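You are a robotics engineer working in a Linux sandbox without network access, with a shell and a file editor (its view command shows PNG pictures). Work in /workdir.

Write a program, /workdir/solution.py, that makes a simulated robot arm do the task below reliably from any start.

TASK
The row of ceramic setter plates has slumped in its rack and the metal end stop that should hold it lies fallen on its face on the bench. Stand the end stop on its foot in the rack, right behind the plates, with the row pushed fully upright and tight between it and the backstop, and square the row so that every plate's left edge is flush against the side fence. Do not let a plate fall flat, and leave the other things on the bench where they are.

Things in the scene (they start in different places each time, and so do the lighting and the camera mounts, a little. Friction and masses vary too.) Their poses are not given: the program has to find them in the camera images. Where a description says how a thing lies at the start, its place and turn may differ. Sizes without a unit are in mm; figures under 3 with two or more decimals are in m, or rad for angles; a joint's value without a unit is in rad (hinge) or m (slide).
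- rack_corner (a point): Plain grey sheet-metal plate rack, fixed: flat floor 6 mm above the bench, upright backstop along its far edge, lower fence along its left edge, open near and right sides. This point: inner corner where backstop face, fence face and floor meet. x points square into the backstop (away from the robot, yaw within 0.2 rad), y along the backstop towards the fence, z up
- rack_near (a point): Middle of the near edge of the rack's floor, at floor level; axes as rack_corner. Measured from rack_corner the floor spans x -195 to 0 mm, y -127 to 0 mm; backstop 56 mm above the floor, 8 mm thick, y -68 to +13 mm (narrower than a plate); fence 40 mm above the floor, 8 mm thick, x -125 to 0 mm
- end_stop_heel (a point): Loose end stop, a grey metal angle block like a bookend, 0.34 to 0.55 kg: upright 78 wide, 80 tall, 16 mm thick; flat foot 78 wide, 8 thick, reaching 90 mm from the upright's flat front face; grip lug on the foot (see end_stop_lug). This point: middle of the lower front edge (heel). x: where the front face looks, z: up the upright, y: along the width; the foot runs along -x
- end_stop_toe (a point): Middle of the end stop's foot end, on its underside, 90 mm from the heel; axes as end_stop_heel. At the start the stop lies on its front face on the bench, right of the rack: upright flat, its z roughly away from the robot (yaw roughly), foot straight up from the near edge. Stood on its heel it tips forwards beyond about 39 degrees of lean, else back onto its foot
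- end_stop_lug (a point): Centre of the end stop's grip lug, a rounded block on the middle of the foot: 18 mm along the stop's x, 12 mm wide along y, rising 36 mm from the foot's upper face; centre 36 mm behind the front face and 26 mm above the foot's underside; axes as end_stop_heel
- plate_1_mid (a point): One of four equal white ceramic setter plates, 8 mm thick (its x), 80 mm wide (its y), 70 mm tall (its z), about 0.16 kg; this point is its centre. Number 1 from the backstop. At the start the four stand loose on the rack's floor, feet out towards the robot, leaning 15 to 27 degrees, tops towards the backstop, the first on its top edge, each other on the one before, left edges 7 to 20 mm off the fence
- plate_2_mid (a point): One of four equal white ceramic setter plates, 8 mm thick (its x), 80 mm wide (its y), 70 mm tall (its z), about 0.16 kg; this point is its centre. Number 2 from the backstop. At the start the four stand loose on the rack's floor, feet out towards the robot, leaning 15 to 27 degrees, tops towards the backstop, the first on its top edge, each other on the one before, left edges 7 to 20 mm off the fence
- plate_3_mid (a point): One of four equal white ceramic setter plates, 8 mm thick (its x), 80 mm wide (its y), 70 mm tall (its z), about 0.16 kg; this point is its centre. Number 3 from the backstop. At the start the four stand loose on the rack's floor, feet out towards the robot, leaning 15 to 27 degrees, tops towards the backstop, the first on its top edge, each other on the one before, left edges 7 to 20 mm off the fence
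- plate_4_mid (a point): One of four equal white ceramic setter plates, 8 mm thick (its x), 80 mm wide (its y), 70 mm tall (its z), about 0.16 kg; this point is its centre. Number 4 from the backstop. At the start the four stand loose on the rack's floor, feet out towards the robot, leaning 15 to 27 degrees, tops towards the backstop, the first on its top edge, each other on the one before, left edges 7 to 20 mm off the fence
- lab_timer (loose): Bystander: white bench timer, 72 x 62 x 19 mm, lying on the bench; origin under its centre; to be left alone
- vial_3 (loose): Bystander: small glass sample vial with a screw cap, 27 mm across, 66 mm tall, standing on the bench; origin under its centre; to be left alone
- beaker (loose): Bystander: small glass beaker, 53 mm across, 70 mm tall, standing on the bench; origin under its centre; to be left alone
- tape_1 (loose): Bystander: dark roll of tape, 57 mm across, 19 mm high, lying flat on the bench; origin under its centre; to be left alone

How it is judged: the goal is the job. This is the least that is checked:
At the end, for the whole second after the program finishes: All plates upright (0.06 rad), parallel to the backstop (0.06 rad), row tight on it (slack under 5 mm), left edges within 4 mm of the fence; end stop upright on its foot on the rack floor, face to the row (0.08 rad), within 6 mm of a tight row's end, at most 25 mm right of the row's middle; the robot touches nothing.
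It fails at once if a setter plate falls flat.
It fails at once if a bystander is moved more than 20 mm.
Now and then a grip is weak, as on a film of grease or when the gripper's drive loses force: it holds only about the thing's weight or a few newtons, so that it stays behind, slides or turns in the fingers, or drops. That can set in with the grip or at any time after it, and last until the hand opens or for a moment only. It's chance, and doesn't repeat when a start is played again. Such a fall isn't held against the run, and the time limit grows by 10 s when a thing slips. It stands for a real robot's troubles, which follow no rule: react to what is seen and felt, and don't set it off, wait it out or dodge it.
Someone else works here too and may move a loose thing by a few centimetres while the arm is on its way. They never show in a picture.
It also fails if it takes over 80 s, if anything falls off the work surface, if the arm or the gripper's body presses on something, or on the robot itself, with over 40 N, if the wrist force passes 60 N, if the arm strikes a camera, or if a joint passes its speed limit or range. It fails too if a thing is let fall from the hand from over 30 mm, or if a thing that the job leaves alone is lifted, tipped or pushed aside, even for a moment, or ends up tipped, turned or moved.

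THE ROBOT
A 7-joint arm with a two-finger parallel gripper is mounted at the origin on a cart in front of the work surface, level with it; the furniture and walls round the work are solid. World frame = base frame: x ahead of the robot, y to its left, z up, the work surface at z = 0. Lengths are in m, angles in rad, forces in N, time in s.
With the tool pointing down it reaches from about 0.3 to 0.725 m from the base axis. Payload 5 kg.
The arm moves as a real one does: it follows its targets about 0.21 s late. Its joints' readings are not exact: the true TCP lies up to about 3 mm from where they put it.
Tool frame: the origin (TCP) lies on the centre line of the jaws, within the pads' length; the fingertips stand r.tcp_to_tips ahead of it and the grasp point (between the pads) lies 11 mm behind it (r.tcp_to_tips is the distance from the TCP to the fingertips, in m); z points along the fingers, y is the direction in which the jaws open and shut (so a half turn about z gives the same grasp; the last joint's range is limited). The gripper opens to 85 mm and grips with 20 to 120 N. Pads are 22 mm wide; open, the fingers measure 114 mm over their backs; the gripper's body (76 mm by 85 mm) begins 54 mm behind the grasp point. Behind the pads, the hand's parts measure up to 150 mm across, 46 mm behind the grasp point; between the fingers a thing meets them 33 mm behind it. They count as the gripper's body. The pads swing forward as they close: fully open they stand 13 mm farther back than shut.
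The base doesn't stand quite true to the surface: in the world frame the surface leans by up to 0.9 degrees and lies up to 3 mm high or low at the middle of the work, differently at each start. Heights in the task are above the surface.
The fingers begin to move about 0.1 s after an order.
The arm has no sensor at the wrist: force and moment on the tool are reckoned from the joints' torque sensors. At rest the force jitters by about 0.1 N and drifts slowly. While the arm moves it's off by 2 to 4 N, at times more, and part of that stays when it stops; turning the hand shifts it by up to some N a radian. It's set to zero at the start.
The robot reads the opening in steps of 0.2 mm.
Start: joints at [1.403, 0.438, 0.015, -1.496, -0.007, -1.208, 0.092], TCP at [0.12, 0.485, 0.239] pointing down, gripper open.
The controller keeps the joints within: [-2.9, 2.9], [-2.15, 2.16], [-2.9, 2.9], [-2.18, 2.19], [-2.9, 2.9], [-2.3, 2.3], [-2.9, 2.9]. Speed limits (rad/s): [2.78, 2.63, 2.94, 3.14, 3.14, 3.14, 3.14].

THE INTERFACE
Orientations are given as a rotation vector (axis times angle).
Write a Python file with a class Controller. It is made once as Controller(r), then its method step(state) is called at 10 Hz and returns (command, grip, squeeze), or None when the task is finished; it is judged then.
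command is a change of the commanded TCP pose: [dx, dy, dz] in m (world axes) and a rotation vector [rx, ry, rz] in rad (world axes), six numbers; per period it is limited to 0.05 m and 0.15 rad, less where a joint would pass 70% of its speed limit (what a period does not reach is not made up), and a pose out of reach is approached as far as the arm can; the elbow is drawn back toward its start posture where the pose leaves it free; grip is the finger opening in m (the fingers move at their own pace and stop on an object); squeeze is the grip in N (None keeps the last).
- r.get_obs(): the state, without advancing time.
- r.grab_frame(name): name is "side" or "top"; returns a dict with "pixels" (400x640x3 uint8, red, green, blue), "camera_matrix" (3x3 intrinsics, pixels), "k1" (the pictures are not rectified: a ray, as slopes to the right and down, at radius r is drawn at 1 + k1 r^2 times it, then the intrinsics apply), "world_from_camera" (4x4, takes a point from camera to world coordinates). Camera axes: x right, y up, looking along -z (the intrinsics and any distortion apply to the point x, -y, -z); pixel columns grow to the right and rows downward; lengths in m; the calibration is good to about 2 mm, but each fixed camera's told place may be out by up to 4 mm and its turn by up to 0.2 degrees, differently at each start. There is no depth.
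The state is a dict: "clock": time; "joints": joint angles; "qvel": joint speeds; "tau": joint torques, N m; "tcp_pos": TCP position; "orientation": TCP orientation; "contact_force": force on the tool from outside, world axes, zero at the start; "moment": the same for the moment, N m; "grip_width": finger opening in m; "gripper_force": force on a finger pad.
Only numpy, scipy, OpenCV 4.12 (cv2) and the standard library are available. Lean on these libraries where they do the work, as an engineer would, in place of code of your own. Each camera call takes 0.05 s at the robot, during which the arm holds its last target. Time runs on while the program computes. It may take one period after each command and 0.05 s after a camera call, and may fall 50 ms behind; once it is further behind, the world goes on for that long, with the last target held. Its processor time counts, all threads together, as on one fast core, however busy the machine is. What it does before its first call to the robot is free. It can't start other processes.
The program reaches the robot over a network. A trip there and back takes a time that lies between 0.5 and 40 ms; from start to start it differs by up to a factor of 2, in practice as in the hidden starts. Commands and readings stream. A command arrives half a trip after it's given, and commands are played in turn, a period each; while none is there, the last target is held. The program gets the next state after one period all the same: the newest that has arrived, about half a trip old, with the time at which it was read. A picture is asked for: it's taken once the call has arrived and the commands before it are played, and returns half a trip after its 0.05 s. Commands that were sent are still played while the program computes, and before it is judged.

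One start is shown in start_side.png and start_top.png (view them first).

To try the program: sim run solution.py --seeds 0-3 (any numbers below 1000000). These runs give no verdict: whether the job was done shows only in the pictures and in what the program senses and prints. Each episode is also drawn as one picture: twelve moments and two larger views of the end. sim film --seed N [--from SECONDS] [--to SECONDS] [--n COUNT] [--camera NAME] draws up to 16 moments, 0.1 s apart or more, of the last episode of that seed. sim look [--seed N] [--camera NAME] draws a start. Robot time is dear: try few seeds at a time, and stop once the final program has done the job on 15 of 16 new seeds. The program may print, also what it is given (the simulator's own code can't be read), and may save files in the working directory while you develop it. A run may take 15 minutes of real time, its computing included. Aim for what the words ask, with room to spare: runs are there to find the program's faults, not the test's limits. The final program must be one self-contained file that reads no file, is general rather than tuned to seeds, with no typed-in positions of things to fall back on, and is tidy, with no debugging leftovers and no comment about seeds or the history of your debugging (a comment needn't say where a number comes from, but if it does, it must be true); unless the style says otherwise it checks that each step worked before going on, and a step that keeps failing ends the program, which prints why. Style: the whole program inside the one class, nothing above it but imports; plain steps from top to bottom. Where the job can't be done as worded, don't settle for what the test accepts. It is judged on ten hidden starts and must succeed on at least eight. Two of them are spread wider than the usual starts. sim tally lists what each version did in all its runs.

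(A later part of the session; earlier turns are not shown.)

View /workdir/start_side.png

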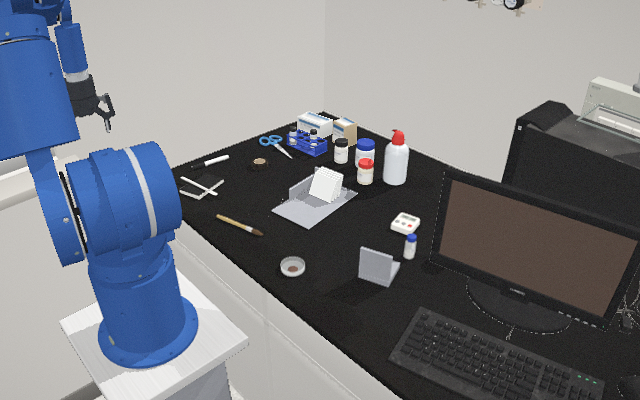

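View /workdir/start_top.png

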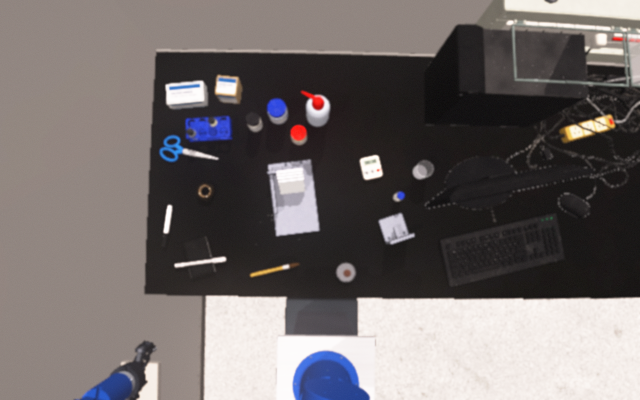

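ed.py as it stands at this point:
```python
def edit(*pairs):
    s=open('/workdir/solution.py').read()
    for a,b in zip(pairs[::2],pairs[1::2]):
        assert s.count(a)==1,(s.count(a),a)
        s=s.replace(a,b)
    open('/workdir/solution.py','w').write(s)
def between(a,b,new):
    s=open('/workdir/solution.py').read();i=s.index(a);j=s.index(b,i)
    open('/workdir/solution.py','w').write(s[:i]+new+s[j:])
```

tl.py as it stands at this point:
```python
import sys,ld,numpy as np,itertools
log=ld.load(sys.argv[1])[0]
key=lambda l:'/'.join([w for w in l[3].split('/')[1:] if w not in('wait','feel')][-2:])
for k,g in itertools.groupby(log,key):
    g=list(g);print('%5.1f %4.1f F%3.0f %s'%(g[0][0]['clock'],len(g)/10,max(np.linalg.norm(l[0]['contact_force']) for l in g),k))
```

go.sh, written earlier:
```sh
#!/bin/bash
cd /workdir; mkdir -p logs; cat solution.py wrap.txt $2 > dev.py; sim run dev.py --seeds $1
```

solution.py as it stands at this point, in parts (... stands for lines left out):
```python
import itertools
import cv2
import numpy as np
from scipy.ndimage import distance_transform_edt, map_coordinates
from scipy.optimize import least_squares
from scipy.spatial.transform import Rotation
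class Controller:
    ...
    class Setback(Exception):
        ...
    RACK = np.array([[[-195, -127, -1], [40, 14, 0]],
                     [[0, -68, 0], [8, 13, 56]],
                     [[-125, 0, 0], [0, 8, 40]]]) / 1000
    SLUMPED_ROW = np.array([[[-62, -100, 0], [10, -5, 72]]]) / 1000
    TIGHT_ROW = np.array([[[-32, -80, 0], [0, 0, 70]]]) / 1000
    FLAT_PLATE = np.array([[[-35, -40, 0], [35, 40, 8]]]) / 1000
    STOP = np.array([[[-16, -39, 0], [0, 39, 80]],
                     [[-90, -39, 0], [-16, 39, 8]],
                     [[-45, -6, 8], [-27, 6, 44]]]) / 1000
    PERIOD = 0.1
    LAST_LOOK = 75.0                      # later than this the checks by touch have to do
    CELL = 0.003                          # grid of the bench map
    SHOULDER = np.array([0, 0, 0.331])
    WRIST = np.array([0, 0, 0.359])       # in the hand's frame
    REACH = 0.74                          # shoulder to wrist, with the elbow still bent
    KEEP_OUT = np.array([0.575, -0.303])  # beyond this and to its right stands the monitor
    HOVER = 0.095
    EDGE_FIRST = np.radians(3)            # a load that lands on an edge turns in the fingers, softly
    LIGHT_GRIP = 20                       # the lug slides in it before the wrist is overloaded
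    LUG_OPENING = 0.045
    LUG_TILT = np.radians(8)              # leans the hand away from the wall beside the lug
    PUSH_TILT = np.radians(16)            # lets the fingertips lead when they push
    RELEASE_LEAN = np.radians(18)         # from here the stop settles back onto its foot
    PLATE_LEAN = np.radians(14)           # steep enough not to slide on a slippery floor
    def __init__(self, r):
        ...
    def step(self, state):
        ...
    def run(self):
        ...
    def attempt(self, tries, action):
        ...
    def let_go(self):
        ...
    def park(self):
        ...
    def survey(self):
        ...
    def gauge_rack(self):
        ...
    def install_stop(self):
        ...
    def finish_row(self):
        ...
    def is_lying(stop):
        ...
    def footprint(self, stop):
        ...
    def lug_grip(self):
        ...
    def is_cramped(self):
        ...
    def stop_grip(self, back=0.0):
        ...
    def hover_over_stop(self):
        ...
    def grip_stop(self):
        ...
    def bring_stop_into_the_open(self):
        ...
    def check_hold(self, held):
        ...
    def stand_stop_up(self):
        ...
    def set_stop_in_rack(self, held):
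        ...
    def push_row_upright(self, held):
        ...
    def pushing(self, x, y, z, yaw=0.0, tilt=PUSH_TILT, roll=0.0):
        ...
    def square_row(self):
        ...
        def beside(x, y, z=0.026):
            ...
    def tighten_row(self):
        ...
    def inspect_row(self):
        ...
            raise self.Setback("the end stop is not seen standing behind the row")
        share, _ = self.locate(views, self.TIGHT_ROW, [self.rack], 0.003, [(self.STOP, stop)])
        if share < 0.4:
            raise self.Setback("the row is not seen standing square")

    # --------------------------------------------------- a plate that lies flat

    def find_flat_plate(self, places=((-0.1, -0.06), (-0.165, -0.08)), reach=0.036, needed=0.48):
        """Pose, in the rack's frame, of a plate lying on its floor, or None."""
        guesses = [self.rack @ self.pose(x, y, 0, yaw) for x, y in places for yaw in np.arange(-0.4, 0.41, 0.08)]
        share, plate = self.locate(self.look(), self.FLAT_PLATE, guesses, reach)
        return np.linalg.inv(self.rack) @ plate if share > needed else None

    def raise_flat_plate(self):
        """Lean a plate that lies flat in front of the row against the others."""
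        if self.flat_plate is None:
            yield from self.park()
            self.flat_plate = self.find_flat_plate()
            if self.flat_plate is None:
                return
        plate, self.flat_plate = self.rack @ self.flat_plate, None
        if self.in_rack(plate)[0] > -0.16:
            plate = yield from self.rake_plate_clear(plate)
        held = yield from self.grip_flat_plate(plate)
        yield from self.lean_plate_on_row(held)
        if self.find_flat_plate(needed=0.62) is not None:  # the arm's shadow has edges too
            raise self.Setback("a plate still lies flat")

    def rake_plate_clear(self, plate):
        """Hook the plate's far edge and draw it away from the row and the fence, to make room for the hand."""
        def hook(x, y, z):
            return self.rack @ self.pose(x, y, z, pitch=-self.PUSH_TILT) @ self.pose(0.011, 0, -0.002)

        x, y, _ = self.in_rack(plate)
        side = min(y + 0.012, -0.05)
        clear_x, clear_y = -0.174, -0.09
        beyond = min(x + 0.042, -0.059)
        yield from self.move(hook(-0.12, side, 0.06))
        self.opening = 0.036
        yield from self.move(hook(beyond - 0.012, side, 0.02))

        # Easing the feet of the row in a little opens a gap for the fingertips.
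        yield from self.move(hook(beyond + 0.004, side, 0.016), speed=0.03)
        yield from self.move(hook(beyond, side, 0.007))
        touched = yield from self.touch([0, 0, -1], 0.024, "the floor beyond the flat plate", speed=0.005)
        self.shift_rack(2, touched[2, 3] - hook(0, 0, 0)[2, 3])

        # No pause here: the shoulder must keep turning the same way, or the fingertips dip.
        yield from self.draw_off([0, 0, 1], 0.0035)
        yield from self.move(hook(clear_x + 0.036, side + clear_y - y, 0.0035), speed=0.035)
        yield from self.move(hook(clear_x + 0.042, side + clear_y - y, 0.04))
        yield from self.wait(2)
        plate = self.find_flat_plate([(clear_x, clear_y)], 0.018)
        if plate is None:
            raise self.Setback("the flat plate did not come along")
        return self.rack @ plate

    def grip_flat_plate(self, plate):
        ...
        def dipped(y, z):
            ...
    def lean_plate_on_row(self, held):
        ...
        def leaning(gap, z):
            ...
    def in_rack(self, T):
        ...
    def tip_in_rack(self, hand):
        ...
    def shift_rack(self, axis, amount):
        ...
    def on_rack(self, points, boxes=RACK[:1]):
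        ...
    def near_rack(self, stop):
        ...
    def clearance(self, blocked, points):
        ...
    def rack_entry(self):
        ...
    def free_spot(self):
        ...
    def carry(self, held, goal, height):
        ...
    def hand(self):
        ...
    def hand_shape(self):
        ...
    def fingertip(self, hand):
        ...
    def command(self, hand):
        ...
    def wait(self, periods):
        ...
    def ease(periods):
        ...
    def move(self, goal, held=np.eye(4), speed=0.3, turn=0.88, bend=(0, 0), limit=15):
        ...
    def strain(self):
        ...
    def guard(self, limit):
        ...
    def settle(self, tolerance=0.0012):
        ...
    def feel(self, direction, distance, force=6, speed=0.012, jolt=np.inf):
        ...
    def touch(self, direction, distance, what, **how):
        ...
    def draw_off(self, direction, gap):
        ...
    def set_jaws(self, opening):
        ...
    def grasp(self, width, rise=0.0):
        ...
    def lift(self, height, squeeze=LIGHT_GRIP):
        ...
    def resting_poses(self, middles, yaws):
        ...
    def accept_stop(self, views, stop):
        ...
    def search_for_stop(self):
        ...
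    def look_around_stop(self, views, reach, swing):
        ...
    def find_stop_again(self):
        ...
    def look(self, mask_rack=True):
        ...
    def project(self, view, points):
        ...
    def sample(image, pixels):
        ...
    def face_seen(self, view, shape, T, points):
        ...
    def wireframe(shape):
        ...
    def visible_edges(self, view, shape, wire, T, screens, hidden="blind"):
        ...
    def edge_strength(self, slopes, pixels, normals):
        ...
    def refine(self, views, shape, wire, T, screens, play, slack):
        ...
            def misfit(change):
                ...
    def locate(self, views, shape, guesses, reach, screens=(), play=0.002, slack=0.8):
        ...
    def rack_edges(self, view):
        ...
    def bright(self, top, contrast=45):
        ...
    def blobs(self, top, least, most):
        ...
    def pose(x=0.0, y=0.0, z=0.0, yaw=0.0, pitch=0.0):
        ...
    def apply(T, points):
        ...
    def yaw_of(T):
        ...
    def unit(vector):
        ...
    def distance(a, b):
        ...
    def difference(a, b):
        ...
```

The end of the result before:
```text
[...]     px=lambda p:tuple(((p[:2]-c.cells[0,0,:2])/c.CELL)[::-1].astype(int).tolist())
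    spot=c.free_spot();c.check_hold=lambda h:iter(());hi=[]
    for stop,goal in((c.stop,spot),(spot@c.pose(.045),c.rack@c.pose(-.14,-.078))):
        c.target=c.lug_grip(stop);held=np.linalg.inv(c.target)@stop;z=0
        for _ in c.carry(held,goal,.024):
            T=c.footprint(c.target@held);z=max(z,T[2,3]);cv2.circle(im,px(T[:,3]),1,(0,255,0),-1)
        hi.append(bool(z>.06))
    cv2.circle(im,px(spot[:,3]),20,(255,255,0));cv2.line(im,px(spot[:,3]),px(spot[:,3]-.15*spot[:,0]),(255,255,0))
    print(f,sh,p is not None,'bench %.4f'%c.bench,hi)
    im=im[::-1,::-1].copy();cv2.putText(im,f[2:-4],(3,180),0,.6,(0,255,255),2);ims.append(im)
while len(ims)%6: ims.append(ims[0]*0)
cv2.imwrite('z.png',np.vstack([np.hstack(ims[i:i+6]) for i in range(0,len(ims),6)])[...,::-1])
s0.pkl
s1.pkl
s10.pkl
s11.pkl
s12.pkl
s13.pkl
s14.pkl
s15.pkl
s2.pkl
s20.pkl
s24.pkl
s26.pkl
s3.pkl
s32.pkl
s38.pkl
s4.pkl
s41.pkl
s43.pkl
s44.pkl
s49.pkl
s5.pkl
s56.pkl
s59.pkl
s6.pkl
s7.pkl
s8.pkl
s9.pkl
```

```bash
cd /workdir && ls; grep -l "d/" *.py; cat grab.py cap.py 2>/dev/null; ls pics | grep -i look | head -5; ls pics | grep -ic look
```

```text
d
dev.py
drop.txt
ed.py
fitk.py
flt.sh
flt2.sh
fv.py
go.sh
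grab.py
head.txt
ik.py
kin.pkl
kin.py
ld.py
lg.py
logs
ov.py
pics
rp.py
solution.py
solution_prev.py
start_side.png
start_top.png
tl.py
tp.py
tv.py
vis.py
wrap.txt
z.png
z2.png
zoom.py
zs.png
zt.png
grab.py
ik.py
ov.py
tp.py
tv.py
zoom.py
import numpy as np, pickle, time, os
class Controller:
    def __init__(s,r):
        s.r=r
        o=r.get_obs()
        fr={n:[r.grab_frame(n) for i in range(1)] for n in('side','top')}
        k=len(os.listdir('d'))
        tag='%.6f'%fr['top'][0]['world_from_camera'][0,3]
        pickle.dump((o,fr),open('d/f_%s.pkl'%tag,'wb'))
        print(tag)
    def step(s,st): return None
look_1.png
look_10.png
look_11.png
look_12.png
look_13.png
49
```

```bash
cd /workdir && sim run grab.py --seeds 207 | head -5; mv d/f_*.pkl d/s207.pkl; cat > tf.py <<'E'
import pickle,glob,cv2,numpy as np,re
from solution import Controller as C
np.set_printoptions(precision=2,suppress=True,linewidth=200)
class Rb:
    tcp_to_tips=.008
    def __init__(s,o,fr): s.fr=fr;s.o=o
    def get_obs(s): return s.o
    def grab_frame(s,n): return s.fr[n][0]
ims=[]
for f in sorted(glob.glob('d/s*.pkl'),key=lambda f:int(re.findall(r'\d+',f)[0])):
    o,fr=pickle.load(open(f,'rb'));c=C(Rb(o,fr));c.forces=[np.zeros(3)]
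    L=c.locate;sh=[]
    def loc(*a,**k): r=L(*a,**k);sh.append(r);return r
    c.locate=loc
    list(c.survey());list(c.search_for_stop());p=c.find_flat_plate()
    s,T=sh[-1];V=c.look()
    g=np.dstack([*np.mgrid[-.025:.026:.005,-.03:.031:.005],np.full((11,13),.008)])
    fl=np.dstack([*np.mgrid[-.19:0.03:.005,-.122:-.11:.004],np.zeros((44,3))]) if 0 else np.array([[[x,y,0] for y in(-.121,-.118)] for x in np.arange(-.19,0.03,.005)])
    out=[]
    for v in V:
        a=np.median(c.sample(v['pixels'],c.project(v,c.apply(T,g))).reshape(-1,3),0)
        b=np.median(c.sample(v['pixels'],c.project(v,c.apply(c.rack,fl))).reshape(-1,3),0)
        out+=[a.round(),b.round(),round(float(a.mean()/b.mean()),2)]
    print(f[2:-4],'%.2f'%s,p is not None,(c.in_rack(T)*1000).round(),*out)
    row=[]
    for v in V:
        u=c.project(v,c.apply(c.rack,[-.09,-.06,0])).astype(int);im=cv2.resize(v['pixels'][u[1]-50:u[1]+50,u[0]-50:u[0]+50],None,fx=1.5,fy=1.5);row.append(im)
    im=np.hstack(row);cv2.putText(im,f[2:-4],(3,14),0,.5,(0,255,255),1);ims.append(im)
while len(ims)%5: ims.append(ims[0]*0)
cv2.imwrite('z.png',np.vstack([np.hstack(ims[i:i+5]) for i in range(0,len(ims),5)])[...,::-1])
E
python3 tf.py
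```

View /workdir/z.png

```text
seed 207: ran (1.42 s)
  peaks (forces smoothed over 0.04 s; joint_speed as a share of its limit): {'wrist_N': 0.04, 'joint_speed': 0.0}
  printed:
    0.466182
1 run
s0 0.16 False [-68. -38.   0.] [233. 233. 227.] [230. 232. 232.] 1.0 [220. 224. 225.] [220. 224. 226.] 1.0
s1 0.06 False [-553. -119.   -0.] [76. 73. 74.] [196. 191. 192.] 0.39 [192. 184. 174.] [203. 202. 203.] 0.9
s2 0.26 False [-89. -37.  -0.] [217. 222. 217.] [212. 217. 213.] 1.02 [222. 229. 230.] [224. 231. 231.] 0.99
s3 0.21 False [-84. -42.   0.] [237. 234. 237.] [236. 233. 237.] 1.0 [210. 210. 212.] [211. 211. 213.] 1.0
s4 0.17 False [47. -8. -0.] [50. 48. 46.] [247. 248. 249.] 0.19 [227. 225. 219.] [224. 227. 229.] 0.99
s5 0.12 False [-84. -40.   0.] [235. 228. 230.] [237. 230. 233.] 0.99 [218. 214. 215.] [223. 218. 219.] 0.98
s6 0.25 False [-100.  -42.   -0.] [241. 242. 246.] [242. 243. 247.] 1.0 [207. 212. 218.] [212. 217. 224.] 0.98
s7 0.88 True [-104.  -50.    0.] [255. 255. 255.] [235. 236. 237.] 1.08 [255. 255. 255.] [213. 218. 220.] 1.17
s8 0.04 False [-113.  -95.    0.] [241. 235. 231.] [241. 234. 230.] 1.0 [214. 210. 205.] [217. 213. 208.] 0.99
s9 0.33 False [-195.  -37.    0.] [154. 152. 159.] [232. 231. 235.] 0.67 [212. 213. 218.] [215. 216. 222.] 0.99
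s10 0.24 False [-78. -42.   0.] [203. 200. 200.] [197. 194. 193.] 1.03 [183. 183. 179.] [180. 180. 177.] 1.02
s11 0.34 False [-106.  -79.   -0.] [193. 202. 205.] [189. 198. 201.] 1.02 [197. 205. 206.] [198. 205. 207.] 1.0
s12 0.28 False [-204.  -74.    0.] [30. 28. 26.] [244. 241. 245.] 0.11 [54. 54. 53.] [218. 219. 223.] 0.24
s13 0.07 False [-109.  -94.    0.] [224. 229. 229.] [225. 230. 230.] 1.0 [214. 220. 223.] [219. 225. 227.] 0.98
s14 0.05 False [-78. -33.   0.] [210. 209. 206.] [208. 208. 204.] 1.01 [188. 190. 189.] [189. 192. 190.] 0.99
s15 0.84 True [-105.  -56.   -0.] [254. 254. 254.] [225. 232. 231.] 1.11 [255. 255. 255.] [200. 210. 210.] 1.23
s20 0.05 False [-103.  -33.    0.] [197. 195. 203.] [196. 195. 203.] 1.0 [159. 161. 167.] [163. 165. 171.] 0.98
s24 0.09 False [-109.  -93.    0.] [242. 239. 243.] [244. 241. 244.] 0.99 [219. 220. 224.] [220. 222. 225.] 1.0
s26 0.62 True [-105.  -46.    0.] [255. 255. 255.] [207. 218. 218.] 1.19 [255. 255. 255.] [203. 212. 211.] 1.22
s32 0.85 True [-105.  -59.    0.] [255. 254. 255.] [244. 248. 250.] 1.03 [255. 255. 255.] [210. 218. 219.] 1.18
s38 0.34 False [-63. -38.  -0.] [232. 224. 215.] [232. 238. 239.] 0.95 [244. 250. 248.] [247. 253. 253.] 0.99
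s41 0.00 False [-155.  -85.    0.] [224. 227. 228.] [218. 222. 223.] 1.03 [207. 213. 214.] [209. 215. 215.] 0.99
s43 0.82 True [-105.  -46.   -0.] [255. 255. 255.] [240. 239. 234.] 1.07 [255. 255. 255.] [217. 218. 213.] 1.18
s44 0.34 False [-105.  -43.    0.] [186. 184. 190.] [187. 185. 191.] 0.99 [176. 179. 182.] [179. 182. 185.] 0.99
s49 0.67 True [-105.  -58.    0.] [255. 254. 255.] [203. 208. 224.] 1.2 [255. 255. 255.] [201. 206. 216.] 1.23
s56 0.35 False [-161.  -46.   -0.] [166. 168. 173.] [173. 176. 181.] 0.96 [161. 166. 169.] [172. 177. 180.] 0.94
s59 0.69 True [-106.  -59.    0.] [255. 254. 254.] [233. 232. 234.] 1.09 [255. 255. 255.] [222. 223. 225.] 1.14
s207 0.51 True [-91. -46.   0.] [206. 209. 209.] [206. 209. 209.] 1.0 [198. 199. 200.] [205. 207. 210.] 0.96
```

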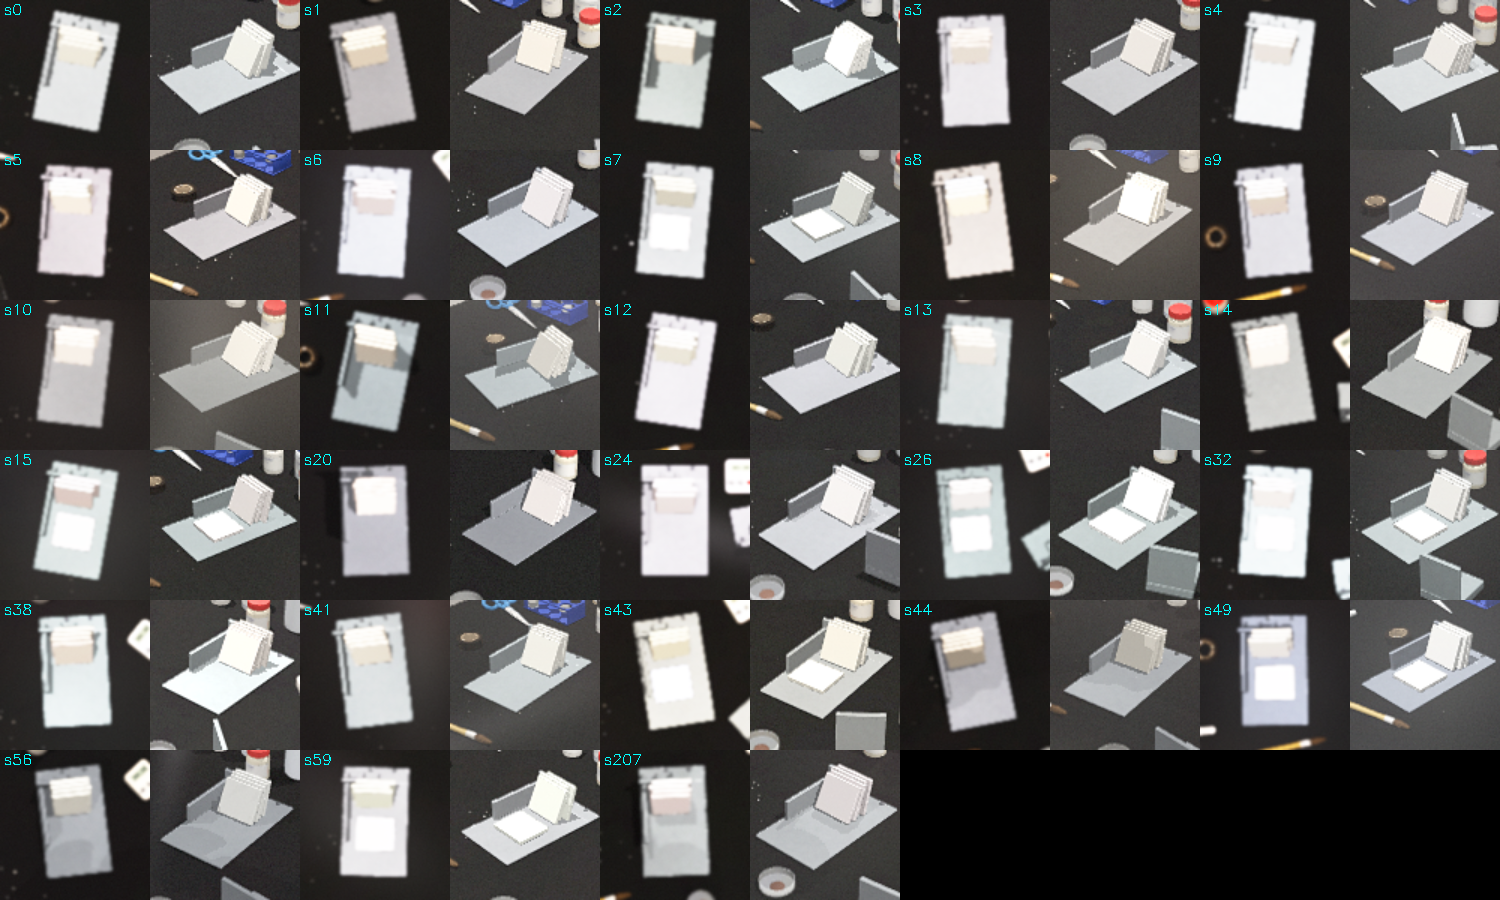

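```bash
cd /workdir && python3 - <<'E'
from ed import *
between('    def find_flat_plate','    def raise_flat_plate','''    def fit_flat_plate(self, views, places, reach):
        """Pose of the outline of a plate lying near one of some places on the rack's floor, or None."""
        guesses = [self.rack @ self.pose(x, y, 0, yaw) for x, y in places for yaw in np.arange(-0.4, 0.41, 0.08)]
        share, plate = self.locate(views, self.FLAT_PLATE, guesses, reach)
        return plate if share > 0.45 else None

    def find_flat_plate(self):
        """Pose, in the rack's frame, of a plate lying on its floor, or None."""
        top, side = self.look()
        plate = self.fit_flat_plate([top, side], [(-0.1, -0.06), (-0.165, -0.08)], 0.036)
        if plate is None:
            return None

        # Shadows have outlines too, but only a plate is whiter than the floor.
        face = self.apply(plate, np.mgrid[-0.025:0.026:0.005, -0.03:0.031:0.005, 0.008:0.009].T[0])
        margin = self.apply(self.rack, np.mgrid[-0.19:0.03:0.005, -0.121:-0.117:0.003, 0:0.001].T[0])
        white, grey = (np.median(self.sample(side["grey"], self.project(side, points))) for points in (face, margin))
        return np.linalg.inv(self.rack) @ plate if white > min(1.07 * grey, 252) else None

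''')
edit('''self.find_flat_plate(needed=0.62) is not None:  # the arm's shadow has edges too''','self.find_flat_plate() is not None:',
'''        plate = self.find_flat_plate([(clear_x, clear_y)], 0.018)
''','''        plate = self.fit_flat_plate(self.look(), [(clear_x, clear_y)], 0.018)
''','''did not come along")
        return self.rack @ plate''','''did not come along")
        return plate''')
E
for s in $(seq 300 339); do sim run grab.py --seeds $s >/dev/null; mv d/f_*.pkl d/s$s.pkl; done
sed -i 's/print(f\[2:-4\],.%.2f.%s,p is not None,(c.in_rack(T)\*1000).round(),\*out)/print(f[2:-4],[round(float(x[0]),2) for x in sh],p is not None,out[2],out[5],"stop",(c.stop[:3,3]*1000).round(),"%.2f"%c.yaw_of(c.stop),c.is_lying(c.stop),"CRAMP"*bool(c.is_cramped()))/; s/len(ims)%5/len(ims)%6/; s/ims\[i:i+5\]/ims[i:i+6]/; s/len(ims),5)/len(ims),6)/' tf.py; python3 tf.py
```

View /workdir/z.png

```text
s0 [0.98, 0.93, 0.93, 0.16] False 1.0 1.0 stop [ 358. -225.   -1.] -0.22 True 
s1 [0.98, 0.95, 0.92, 0.06] False 0.39 0.9 stop [ 517. -214.    1.] 0.84 True 
s2 [0.95, 0.83, 0.96, 0.26] False 1.02 0.99 stop [ 450. -288.   -3.] -0.16 True 
s3 [0.99, 0.93, 0.84, 0.21] False 1.0 1.0 stop [ 467. -265.   -1.] 0.07 True 
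s4 [0.99, 0.95, 0.93, 0.17] False 0.19 0.99 stop [ 444. -137.    2.] -0.65 True 
s5 [0.96, 0.88, 0.95, 0.12] False 0.99 0.98 stop [ 425. -154.   -4.] -0.36 True 
s6 [0.98, 0.95, 0.81, 0.25] False 1.0 0.98 stop [ 358. -285.    2.] 0.09 True 
s7 [0.99, 0.91, 0.89, 0.88] True 1.08 1.17 stop [ 403. -160.   -3.] -0.22 True 
s8 [0.99, 0.96, 0.87, 0.04] False 1.0 0.99 stop [ 442. -273.    2.] -0.47 True 
s9 [0.99, 0.95, 0.94, 0.33] False 0.67 0.99 stop [ 450. -229.    2.] 0.50 True 
s10 [0.99, 0.93, 0.94, 0.24] False 1.03 1.02 stop [ 402. -166.    1.] 0.19 True 
s11 [0.98, 0.94, 0.88, 0.34] False 1.02 1.0 stop [ 510. -161.    2.] -0.24 True 
s12 [0.99, 0.93, 0.8, 0.28] False 0.11 0.24 stop [ 539. -211.    1.] 0.41 True 
s13 [0.99, 0.95, 0.93, 0.07] False 1.0 0.98 stop [ 499. -165.    1.] 0.21 True 
s14 [0.88, 0.92, 0.91, 0.05] False 1.01 0.99 stop [ 536. -198.    0.] 0.05 True 
s15 [0.98, 0.95, 0.83, 0.84] True 1.11 1.23 stop [ 569. -152.   -4.] 0.90 True 
s20 [0.93, 0.83, 0.7, 0.05] False 1.0 0.98 stop [ 357. -252.    5.] -0.38 True 
s24 [0.95, 0.94, 0.81, 0.09] False 0.99 1.0 stop [ 516. -178.   -0.] 0.20 True 
s26 [0.99, 0.93, 0.93, 0.62] True 1.19 1.22 stop [ 481. -199.    1.] 0.54 True 
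s32 [0.77, 0.92, 0.8, 0.85] True 1.03 1.18 stop [ 465. -106.   -1.] 0.14 True 
s38 [0.96, 0.89, 0.92, 0.34] False 0.95 0.99 stop [ 395. -162.    1.] -0.64 True 
s41 [0.97, 0.94, 0.94, 0.0] False 1.03 0.99 stop [ 523. -235.    7.] 0.07 True CRAMP
s43 [0.84, 0.96, 0.97, 0.82] True 1.07 1.18 stop [ 450. -197.    2.] 0.70 True 
s44 [0.99, 0.92, 0.86, 0.34] False 0.99 0.99 stop [ 396. -163.    1.] 0.01 True 
s49 [0.95, 0.89, 0.93, 0.67] True 1.2 1.23 stop [ 392. -172.   -3.] -0.42 True 
s56 [0.98, 0.94, 0.95, 0.35] False 0.96 0.94 stop [ 418. -187.    3.] -0.02 True 
s59 [0.98, 0.9, 0.89, 0.69] True 1.09 1.14 stop [ 368. -252.    6.] 0.45 True 
s207 [0.91, 0.92, 0.9, 0.51] False 1.0 0.96 stop [ 387. -253.    2.] 0.14 True 
s300 [0.99, 0.92, 0.86, 0.02] False 1.0 0.99 stop [ 458. -221.   -0.] -0.57 True 
s301 [0.99, 0.93, 0.88, 0.33] False 0.88 0.94 stop [ 458. -250.    2.] 0.12 True 
s302 [0.98, 0.95, 0.87, 0.47] False 0.74 0.98 stop [ 493. -257.   -2.] -0.43 True CRAMP
s303 [0.99, 0.95, 0.87, 0.24] False 1.03 1.02 stop [ 505. -232.    0.] 0.36 True 
s304 [0.99, 0.94, 0.89, 0.06] False 1.04 1.02 stop [ 361. -277.   -0.] 0.44 True 
s305 [0.8, 0.95, 0.94, 0.04] False 0.99 0.99 stop [ 372. -247.   -6.] -0.27 True 
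s306 [0.96, 0.95, 0.95, 0.19] False 1.01 1.0 stop [ 494. -213.   -3.] 0.57 True 
s307 [0.99, 0.95, 0.87, 0.06] False 1.02 1.0 stop [ 448. -229.   -3.] 0.34 True 
s308 [0.96, 0.93, 0.82, 0.02] False 0.99 0.98 stop [ 430. -231.   -0.] 0.39 True 
s309 [0.99, 0.92, 0.9, 0.74] True 1.17 1.28 stop [ 482. -280.   -4.] 0.09 True CRAMP
s310 [0.96, 0.93, 0.92, 0.14] False 1.02 1.0 stop [ 534. -175.    4.] 0.14 True 
s311 [0.98, 0.94, 0.89, 0.05] False 1.03 0.98 stop [ 439. -290.    4.] -0.04 True 
s312 [0.99, 0.96, 0.81, 0.28] False 0.12 0.24 stop [ 473. -150.    5.] -0.61 True 
s313 [0.98, 0.92, 0.82, 0.01] False 1.04 1.01 stop [ 469. -101.    1.] 0.21 True 
s314 [0.99, 0.95, 0.83, 0.6] True 1.23 1.27 stop [ 463. -149.   -1.] 0.42 True 
s315 [0.99, 0.92, 0.93, 0.08] False 1.01 1.0 stop [ 419. -156.    0.] -0.23 True 
s316 [0.96, 0.89, 0.86, 0.04] False 0.96 0.97 stop [ 413. -284.    3.] 0.40 True 
s317 [0.99, 0.93, 0.93, 0.35] False 1.04 1.08 stop [ 439. -171.    2.] 0.15 True 
s318 [0.98, 0.96, 0.92, 0.9] True 1.05 1.1 stop [ 488. -210.    0.] -0.19 True 
s319 [0.98, 0.95, 0.96, 0.12] False 1.01 1.0 stop [ 382. -194.   -1.] -0.17 True 
s320 [0.98, 0.95, 0.84, 0.18] False 0.51 0.99 stop [ 411. -161.    1.] 0.32 True 
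s321 [0.97, 0.95, 0.95, 0.12] False 0.24 1.0 stop [ 443. -218.   -0.] 0.68 True 
s322 [0.99, 0.95, 0.86, 0.93] True 1.07 1.2 stop [ 515. -239.    5.] 0.10 True CRAMP
s323 [0.97, 0.94, 0.85, 0.21] False 1.0 0.99 stop [ 424. -170.    3.] -0.56 True 
s324 [0.98, 0.93, 0.86, 0.06] False 1.0 0.99 stop [ 387. -176.   -4.] -0.04 True 
s325 [0.99, 0.92, 0.87, 0.15] False 0.35 0.82 stop [ 462. -282.    0.] -0.30 True 
s326 [0.97, 0.89, 0.84, 0.0] False 1.01 0.99 stop [ 391. -248.   -1.] -0.76 True 
s327 [0.96, 0.95, 0.9, 0.27] False 1.0 0.99 stop [ 415. -277.    5.] -0.17 True 
s328 [0.97, 0.91, 0.89, 0.22] False 0.12 0.96 stop [ 400. -152.    0.] 0.56 True 
s329 [0.98, 0.96, 0.94, 0.18] False 0.22 0.24 stop [ 377. -207.    3.] 0.26 True 
s330 [0.99, 0.95, 0.91, 0.07] False 1.0 0.99 stop [ 400. -155.   -1.] 0.15 True 
s331 [0.99, 0.94, 0.9, 0.21] False 1.05 1.0 stop [ 360. -231.   -1.] 0.30 True 
s332 [0.99, 0.89, 0.87, 0.11] False 1.02 1.02 stop [ 493. -185.    1.] -0.14 True 
s333 [0.99, 0.96, 0.89, 0.65] True 1.32 1.31 stop [ 488. -271.   -2.] 0.13 True CRAMP
s334 [0.99, 0.9, 0.96, 0.19] False 1.02 1.0 stop [ 464. -258.    4.] -0.18 True 
s335 [0.99, 0.92, 0.86, 0.41] False 0.57 0.67 stop [ 419. -205.    3.] -0.70 True 
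s336 [0.98, 0.95, 0.88, 0.0] False 1.02 1.0 stop [ 459. -203.    1.] -0.43 True 
s337 [0.99, 0.93, 0.76, 0.44] False 0.93 1.1 stop [ 502. -264.    7.] -0.47 True CRAMP
s338 [0.98, 0.93, 0.94, 0.03] False 1.01 0.98 stop [ 485. -262.   -2.] -0.20 True CRAMP
s339 [0.99, 0.97, 0.94, 0.36] False 1.0 0.99 stop [ 450. -189.    3.] 0.02 True
```

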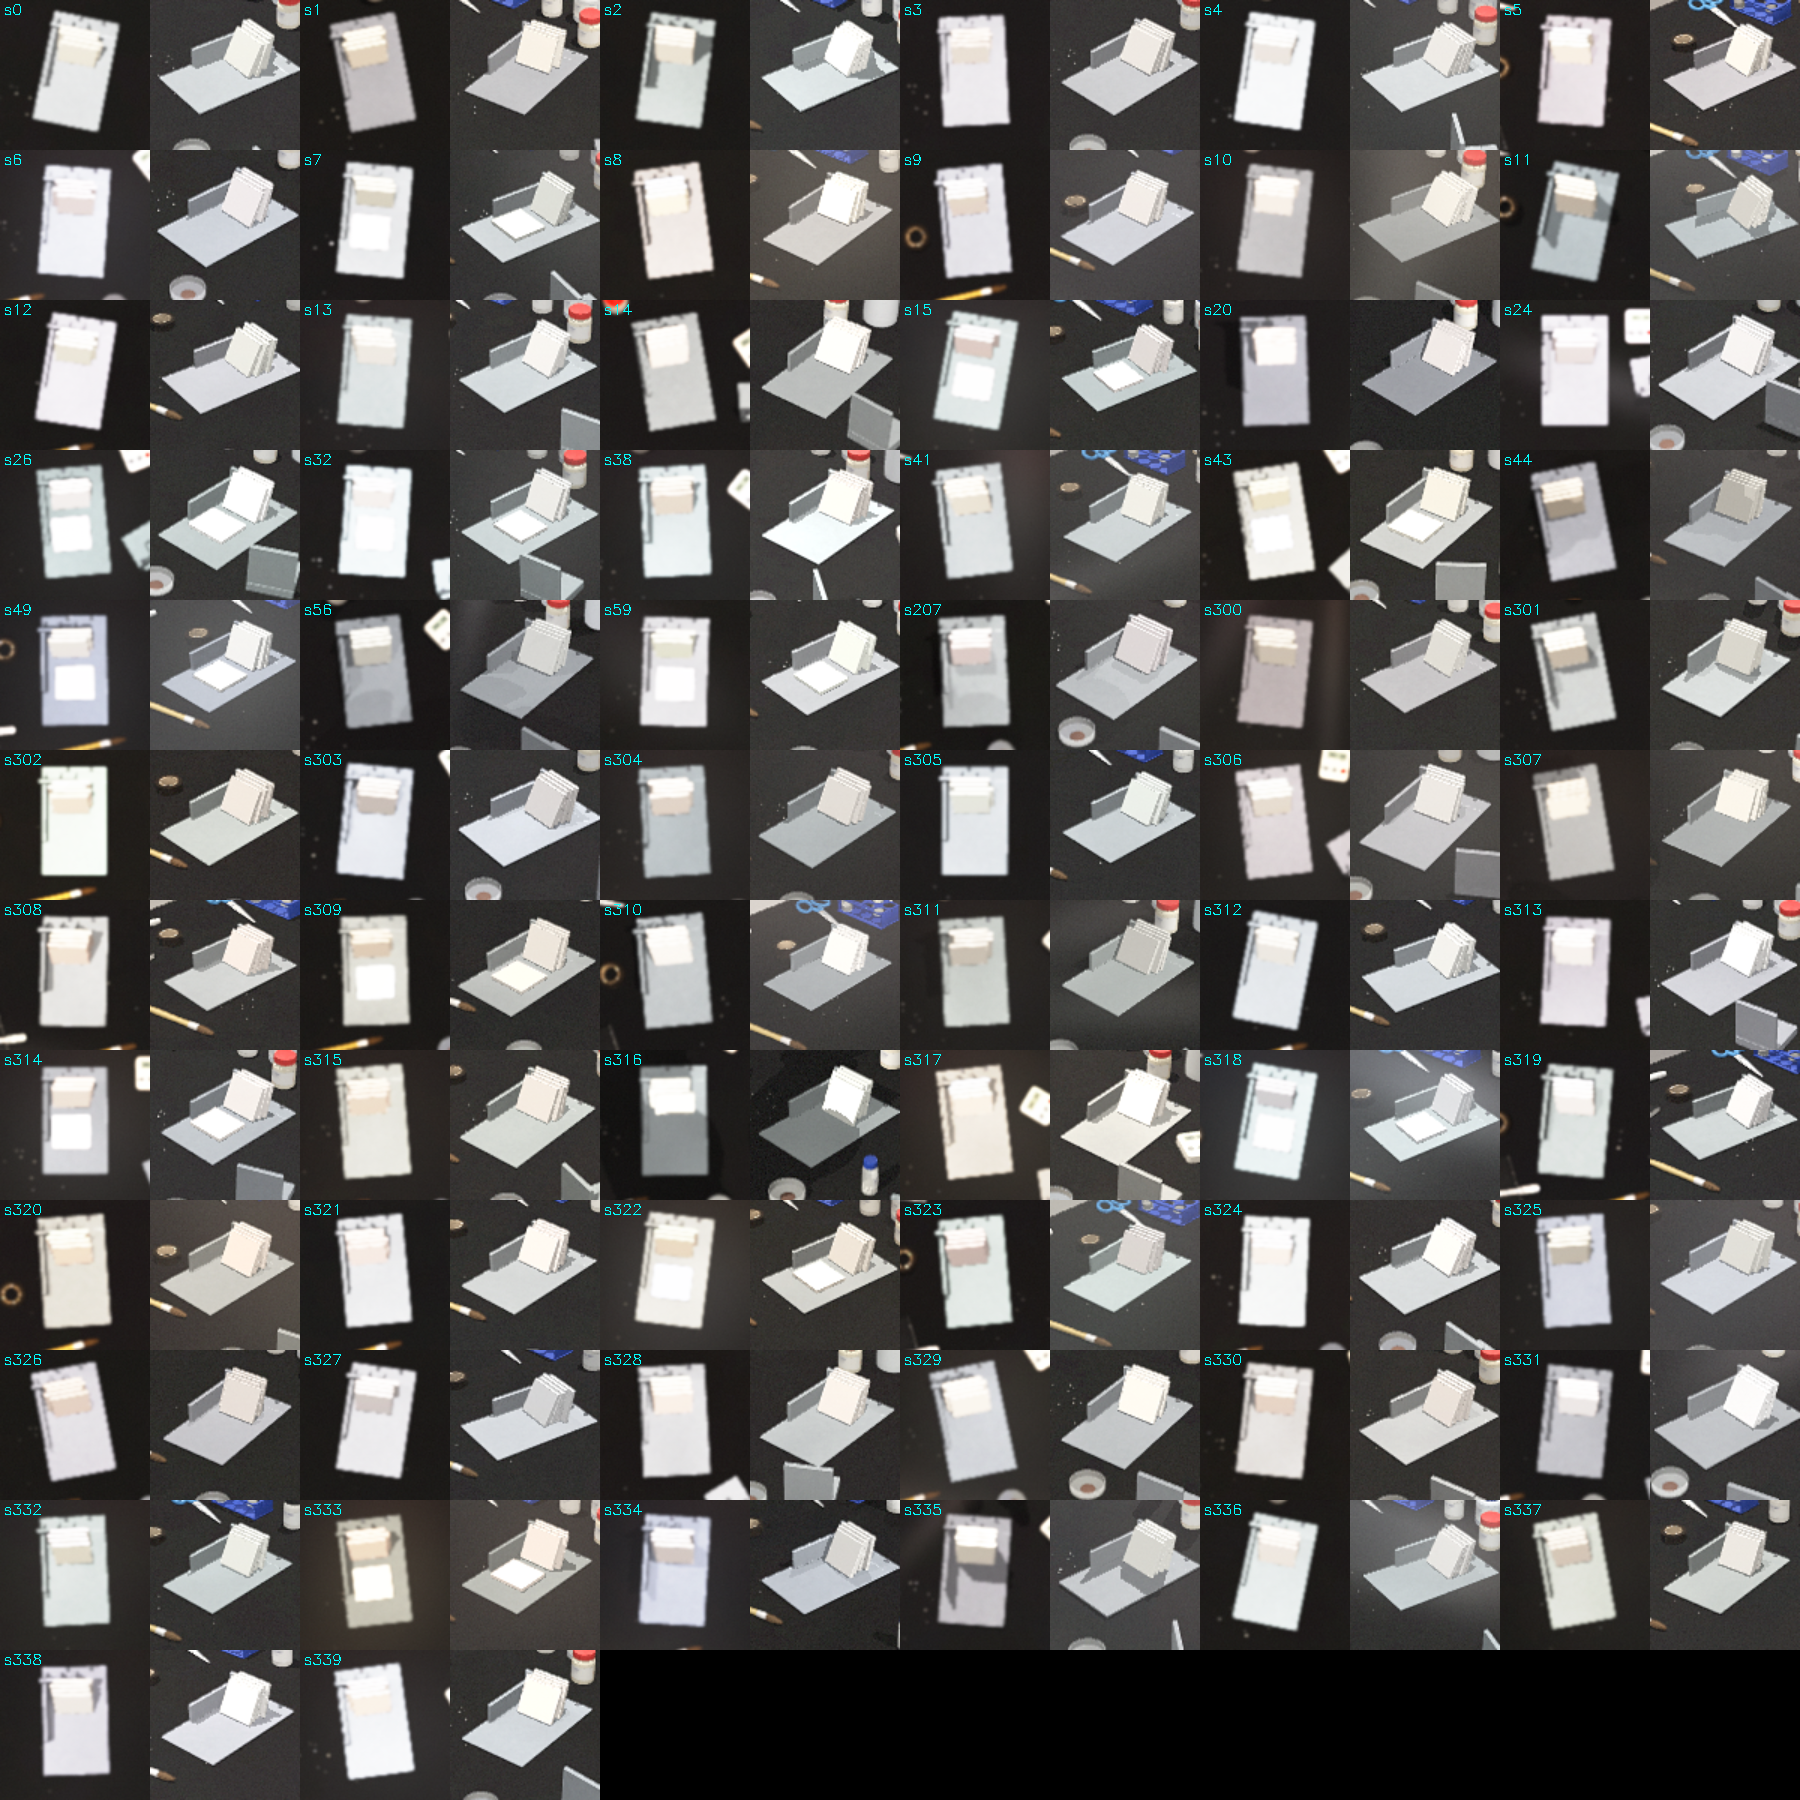

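```bash
cd /workdir && python3 - <<'E'
from ed import *
edit('return plate if share > 0.45 else None','return plate if share > 0.45 and self.in_rack(plate)[0] < -0.08 else None',
'''lying near one of some places on the rack's floor, or None.''','''lying in front of the row, near one of some places, or None.''')
E
sed -i 's/p is not None,out\[2\]/p is not None,(c.in_rack(T)*1000).round(),out[2]/' tf.py; python3 tf.py | awk '{print}' | grep -E "s337|s317|s302|s335|s207|\] True"; ./go.sh 309 | tee o.txt | cut -c1-170; python3 tl.py $(grep -o 'logs/[0-9.]*[0-9]' o.txt | head -1 | cut -d/ -f2)
```

```text
s7 [0.99, 0.91, 0.89, 0.88] True [-104.  -50.    0.] 1.08 1.17 stop [ 403. -160.   -3.] -0.22 True 
s15 [0.98, 0.95, 0.83, 0.84] True [-105.  -56.   -0.] 1.11 1.23 stop [ 569. -152.   -4.] 0.90 True 
s26 [0.99, 0.93, 0.93, 0.62] True [-105.  -46.    0.] 1.19 1.22 stop [ 481. -199.    1.] 0.54 True 
s32 [0.77, 0.92, 0.8, 0.85] True [-105.  -59.    0.] 1.03 1.18 stop [ 465. -106.   -1.] 0.14 True 
s43 [0.84, 0.96, 0.97, 0.82] True [-105.  -46.   -0.] 1.07 1.18 stop [ 450. -197.    2.] 0.70 True 
s49 [0.95, 0.89, 0.93, 0.67] True [-105.  -58.    0.] 1.2 1.23 stop [ 392. -172.   -3.] -0.42 True 
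s59 [0.98, 0.9, 0.89, 0.69] True [-106.  -59.    0.] 1.09 1.14 stop [ 368. -252.    6.] 0.45 True 
s207 [0.91, 0.92, 0.9, 0.51] False [-91. -46.   0.] 1.0 0.96 stop [ 387. -253.    2.] 0.14 True 
s302 [0.98, 0.95, 0.87, 0.47] False [-194.  -46.    0.] 0.74 0.98 stop [ 493. -257.   -2.] -0.43 True CRAMP
s309 [0.99, 0.92, 0.9, 0.74] True [-104.  -58.    0.] 1.17 1.28 stop [ 482. -280.   -4.] 0.09 True CRAMP
s314 [0.99, 0.95, 0.83, 0.6] True [-105.  -51.    0.] 1.23 1.27 stop [ 463. -149.   -1.] 0.42 True 
s317 [0.99, 0.93, 0.93, 0.35] False [-39. -41.  -0.] 1.04 1.08 stop [ 439. -171.    2.] 0.15 True 
s318 [0.98, 0.96, 0.92, 0.9] True [-104.  -58.   -0.] 1.05 1.1 stop [ 488. -210.    0.] -0.19 True 
s322 [0.99, 0.95, 0.86, 0.93] True [-105.  -54.   -0.] 1.07 1.2 stop [ 515. -239.    5.] 0.10 True CRAMP
s333 [0.99, 0.96, 0.89, 0.65] True [-106.  -53.    0.] 1.32 1.31 stop [ 488. -271.   -2.] 0.13 True CRAMP
s335 [0.99, 0.92, 0.86, 0.41] False [-67. -88.   0.] 0.57 0.67 stop [ 419. -205.    3.] -0.70 True 
s337 [0.99, 0.93, 0.76, 0.44] False [-32. -32.  -0.] 0.93 1.1 stop [ 502. -264.    7.] -0.47 True CRAMP
seed 309: ran (90.46 s, 1.28 s of it while the program computed)
  peaks (forces smoothed over 0.04 s; joint_speed as a share of its limit): {'wrist_N': 23.86, 'joint_speed': 0.61}
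  printed:
      0.1   see STOP 0.90 [ 482.3 -279.5   -3.8] yaw 0.09 lying rack [-151.1 -442.5   -9.8] 0.043
      0.1   see FLAT_PLATE 0.76 [511.8 106.8   6. ] yaw 0.04  rack [-104.1  -57.9    0. ] -0.010
    logs/0.48782.pkl
      5.1 feel [1. 0. 0.] after 7.0 tip [-130.    4.   28.] F [-0.1 -0.4  2.7  4.3  9.  12.6]
      5.1 shift x -5.0
    8.0 s, raise_flat_plate: the hand met something on its way.
     11.3   see FLAT_PLATE 0.75 [506.8 106.7   6. ] yaw 0.03  rack [-104.1  -57.8    0. ] -0.011
     17.2 feel [ 0  0 -1] after 8.4 tip [-40.9 -50.    4.4] F [ 1.5  1.2  1.   1.6  2.7 11.4]
     17.2 shift z -1.4
     20.7   see FLAT_PLATE 0.89 [441.3  75.9   4.6] yaw 0.05  rack [-170.9  -85.6   -0. ] 0.002
     27.4 feel [ 0  0 -1] None tip [-163.   -75.6    1.5] F [-0.5 -0.6 -0.3  0.1  0.2  0.3]
     33.0 feel [ 0  0 -1] after 4.4 tip [-24.5 -58.   34.7] F [ 1.4  1.2  1.4  2.1  8.8 20. ]
     34.6   see FLAT_PLATE 0.38 [469.3 109.2   4.6] yaw -0.03  rack [-141.4  -53.7   -0. ] -0.080
     36.6   see STOP 0.90 [ 477.3 -279.8   -5.2] yaw 0.10 lying rack [-151.1 -442.6   -9.8] 0.050
     38.9   see STOP 0.91 [ 475.3 -281.4   14.2] yaw 0.10 lying rack [-153.1 -444.1    9.7] 0.050
     42.8 feel [ 0  0 -1] after 11.5 tip [-149.3 -391.3   65.3] F [0.5 0.7 1.2 0.3 3.5 9.8]
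     46.2   see STOP 0.95 [ 468.4 -225.3   -5.2] yaw 0.58 lying rack [-157.5 -387.7   -9.8] 0.530
     49.1   see STOP 0.95 [ 470.4 -227.1   22.4] yaw 0.58 lying rack [-155.6 -389.6   17.8] 0.535
     52.8 feel [ 0  0 -1] after 4.3 tip [ -95.2 -285.5   42.2] F [ 0.5 -0.2 -1.3  2.4  8.4 13. ]
     55.6   see STOP 0.86 [ 537.4 -109.3   -5.1] yaw 0.72  rack [ -83.3 -275.    -9.7] 0.675
    58.3 s, install_stop: the load slipped from the fingers.
     60.2   see STOP 0.92 [ 539.7 -107.8   -5.2] yaw 0.73  rack [ -81.  -273.6   -9.8] 0.680
     60.8   see STOP 0.90 [ 539.5 -108.    -5.2] yaw 0.72  rack [ -81.2 -273.8   -9.8] 0.679
     63.5   see STOP 0.89 [ 538.8 -108.6   26.8] yaw 0.73  rack [ -81.9 -274.3   22.3] 0.685
     68.8 feel [ 0  0 -1] after 7.5 tip [-112.1  -53.    24.6] F [0.1 1.6 2.  2.5 3.9 4. ]
     72.5 feel [-0.  1.  0.] after 17.2 tip [-73.1 -35.8  25.6] F [-0.7 -1.6 -1.4  5.  11.7 15.9]
     72.5 shift y 3.2
     75.0 feel [1. 0. 0.] after 14.9 tip [-58.2 -41.5  25.6] F [ 0.1  4.6  5.6  9.5 14.5 18.1]
     80.0 feel [-0.  1.  0.] after 6.0 tip [-25. -78.  26.] F [-0.  -0.2  5.4  8.5 13.3 16.1]
     82.8 feel [-0.  1.  0.] after 6.1 tip [ -7.  -77.9  26. ] F [-0.   0.5  7.  10.7 15.4 18. ]
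     88.2 feel [1. 0. 0.] after 4.9 tip [-48.1 -40.   27. ] F [ 0.8  1.3  3.8  7.8 10.7 12.3]
    Done: the row is upright, tight and square, with the end stop behind it.
    maxF 24 at 33.1 raise_flat_plate/lean_plate_on_row/set_jaws/wait
    0.48782 q4 -2.01..-0.95 q6 -1.78..0.11 q7 -2.51..1.18
seed 309 drawn, picture: /workdir/pics/film_111_309.png
1 run
  0.1  2.3 F  5 move
  3.7  1.4 F 11 touch
  5.1  0.3 F 18 draw_off
  5.4  0.5 F  4 move
  5.9  2.0 F  5 rake_plate_clear/move
  7.9  0.1 F 16 move/guard
  8.0  0.3 F  7 
  8.3  1.1 F  5 move
  9.4  1.9 F  4 park/move
 11.3  3.4 F  4 rake_plate_clear/move
 14.9  2.3 F  9 rake_plate_clear/touch
 17.2  0.4 F 17 rake_plate_clear/draw_off
 17.6  2.9 F  5 rake_plate_clear/move
 20.5  0.2 F  4 rake_plate_clear
 20.7  3.3 F  5 grip_flat_plate/move
 24.1  0.2 F  4 grip_flat_plate/settle
 24.3  0.7 F  4 grip_flat_plate/move
 25.0  0.7 F  5 grip_flat_plate/settle
 25.7  1.7 F  5 grip_flat_plate
 27.4  0.2 F  3 grip_flat_plate/settle
 27.6  0.1 F  3 grip_flat_plate/grasp
 27.7  0.3 F 21 grasp/set_jaws
 28.0  0.3 F 21 lift/move
 28.3  2.5 F 16 lean_plate_on_row/move
 30.8  0.4 F  4 lean_plate_on_row/settle
 31.2  0.7 F  4 lean_plate_on_row/move
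 31.9  1.1 F  9 lean_plate_on_row/touch
 33.0  0.3 F 24 lean_plate_on_row/set_jaws
 33.3  1.3 F  5 lean_plate_on_row/move
 34.6  1.9 F  6 hover_over_stop/move
 36.9  0.6 F  6 grip_stop/move
 37.5  0.2 F  5 grip_stop/settle
 37.7  0.1 F  6 grip_stop/grasp
 37.8  0.4 F  6 grasp/set_jaws
 38.2  0.3 F  5 lift/move
 38.5  0.4 F  7 carry/check_hold
 38.9  0.7 F  8 carry/move
 39.7  0.3 F  6 bring_stop_into_the_open/let_go
 40.0  0.3 F  7 let_go/move
 40.3  2.5 F  8 bring_stop_into_the_open/let_go
 42.8  0.5 F  9 let_go/set_jaws
 43.3  1.1 F  6 let_go/move
 44.4  2.0 F  6 hover_over_stop/move
 46.6  1.0 F  3 grip_stop/move
 47.6  0.2 F  2 grip_stop/settle
 47.8  0.1 F  1 grip_stop/grasp
 47.9  0.4 F  3 grasp/set_jaws
 48.3  0.4 F  5 lift/move
 48.7  0.4 F  3 carry/check_hold
 49.1  0.6 F  5 carry/move
 49.8  1.8 F  6 stand_stop_up/move
 51.6  1.2 F  6 stand_stop_up/touch
 52.8  0.4 F 11 stand_stop_up/set_jaws
 53.2  1.2 F  3 stand_stop_up/move
 54.4  1.4 F  5 hover_over_stop/move
 56.0  1.0 F  3 grip_stop/move
 57.0  0.2 F  1 grip_stop/settle
 57.2  0.1 F  2 grip_stop/grasp
 57.3  0.4 F  7 grasp/set_jaws
 57.7  0.4 F  3 lift/move
 58.1  0.2 F  2 carry/check_hold
 58.3  0.3 F  2 
 58.6  0.5 F  2 set_jaws
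 59.1  0.8 F  2 move
 59.9  0.8 F  3 hover_over_stop/move
 61.0  1.0 F  2 grip_stop/move
 62.0  0.2 F  2 grip_stop/settle
 62.2  0.1 F  1 grip_stop/grasp
 62.3  0.4 F  8 grasp/set_jaws
 62.7  0.4 F  8 lift/move
 63.1  0.4 F  5 carry/check_hold
 63.5  1.4 F  5 carry/move
 65.0  1.2 F  5 set_stop_in_rack/move
 66.2  2.5 F  6 set_stop_in_rack/touch
 68.8  0.1 F  3 set_stop_in_rack/move
 68.8  1.3 F  5 push_row_upright/move
 70.2  2.3 F 11 push_row_upright/touch
 72.5  0.4 F 15 push_row_upright/draw_off
 72.8  0.1 F  3 push_row_upright
 73.0  2.0 F 14 push_row_upright/touch
 75.0  0.1 F 18 push_row_upright/move
 75.0  0.4 F 17 push_row_upright/set_jaws
 75.5  0.5 F  3 push_row_upright/move
 76.0  2.8 F  4 square_row/move
 78.8  1.2 F 16 square_row/touch
 80.0  1.7 F 19 square_row/move
 81.7  1.2 F 22 square_row/touch
 82.8  1.2 F 21 square_row/move
 84.0  2.1 F  4 tighten_row/move
 86.2  2.0 F 14 tighten_row/touch
 88.2  1.0 F 16 tighten_row/move
 89.2  0.1 F  3
```

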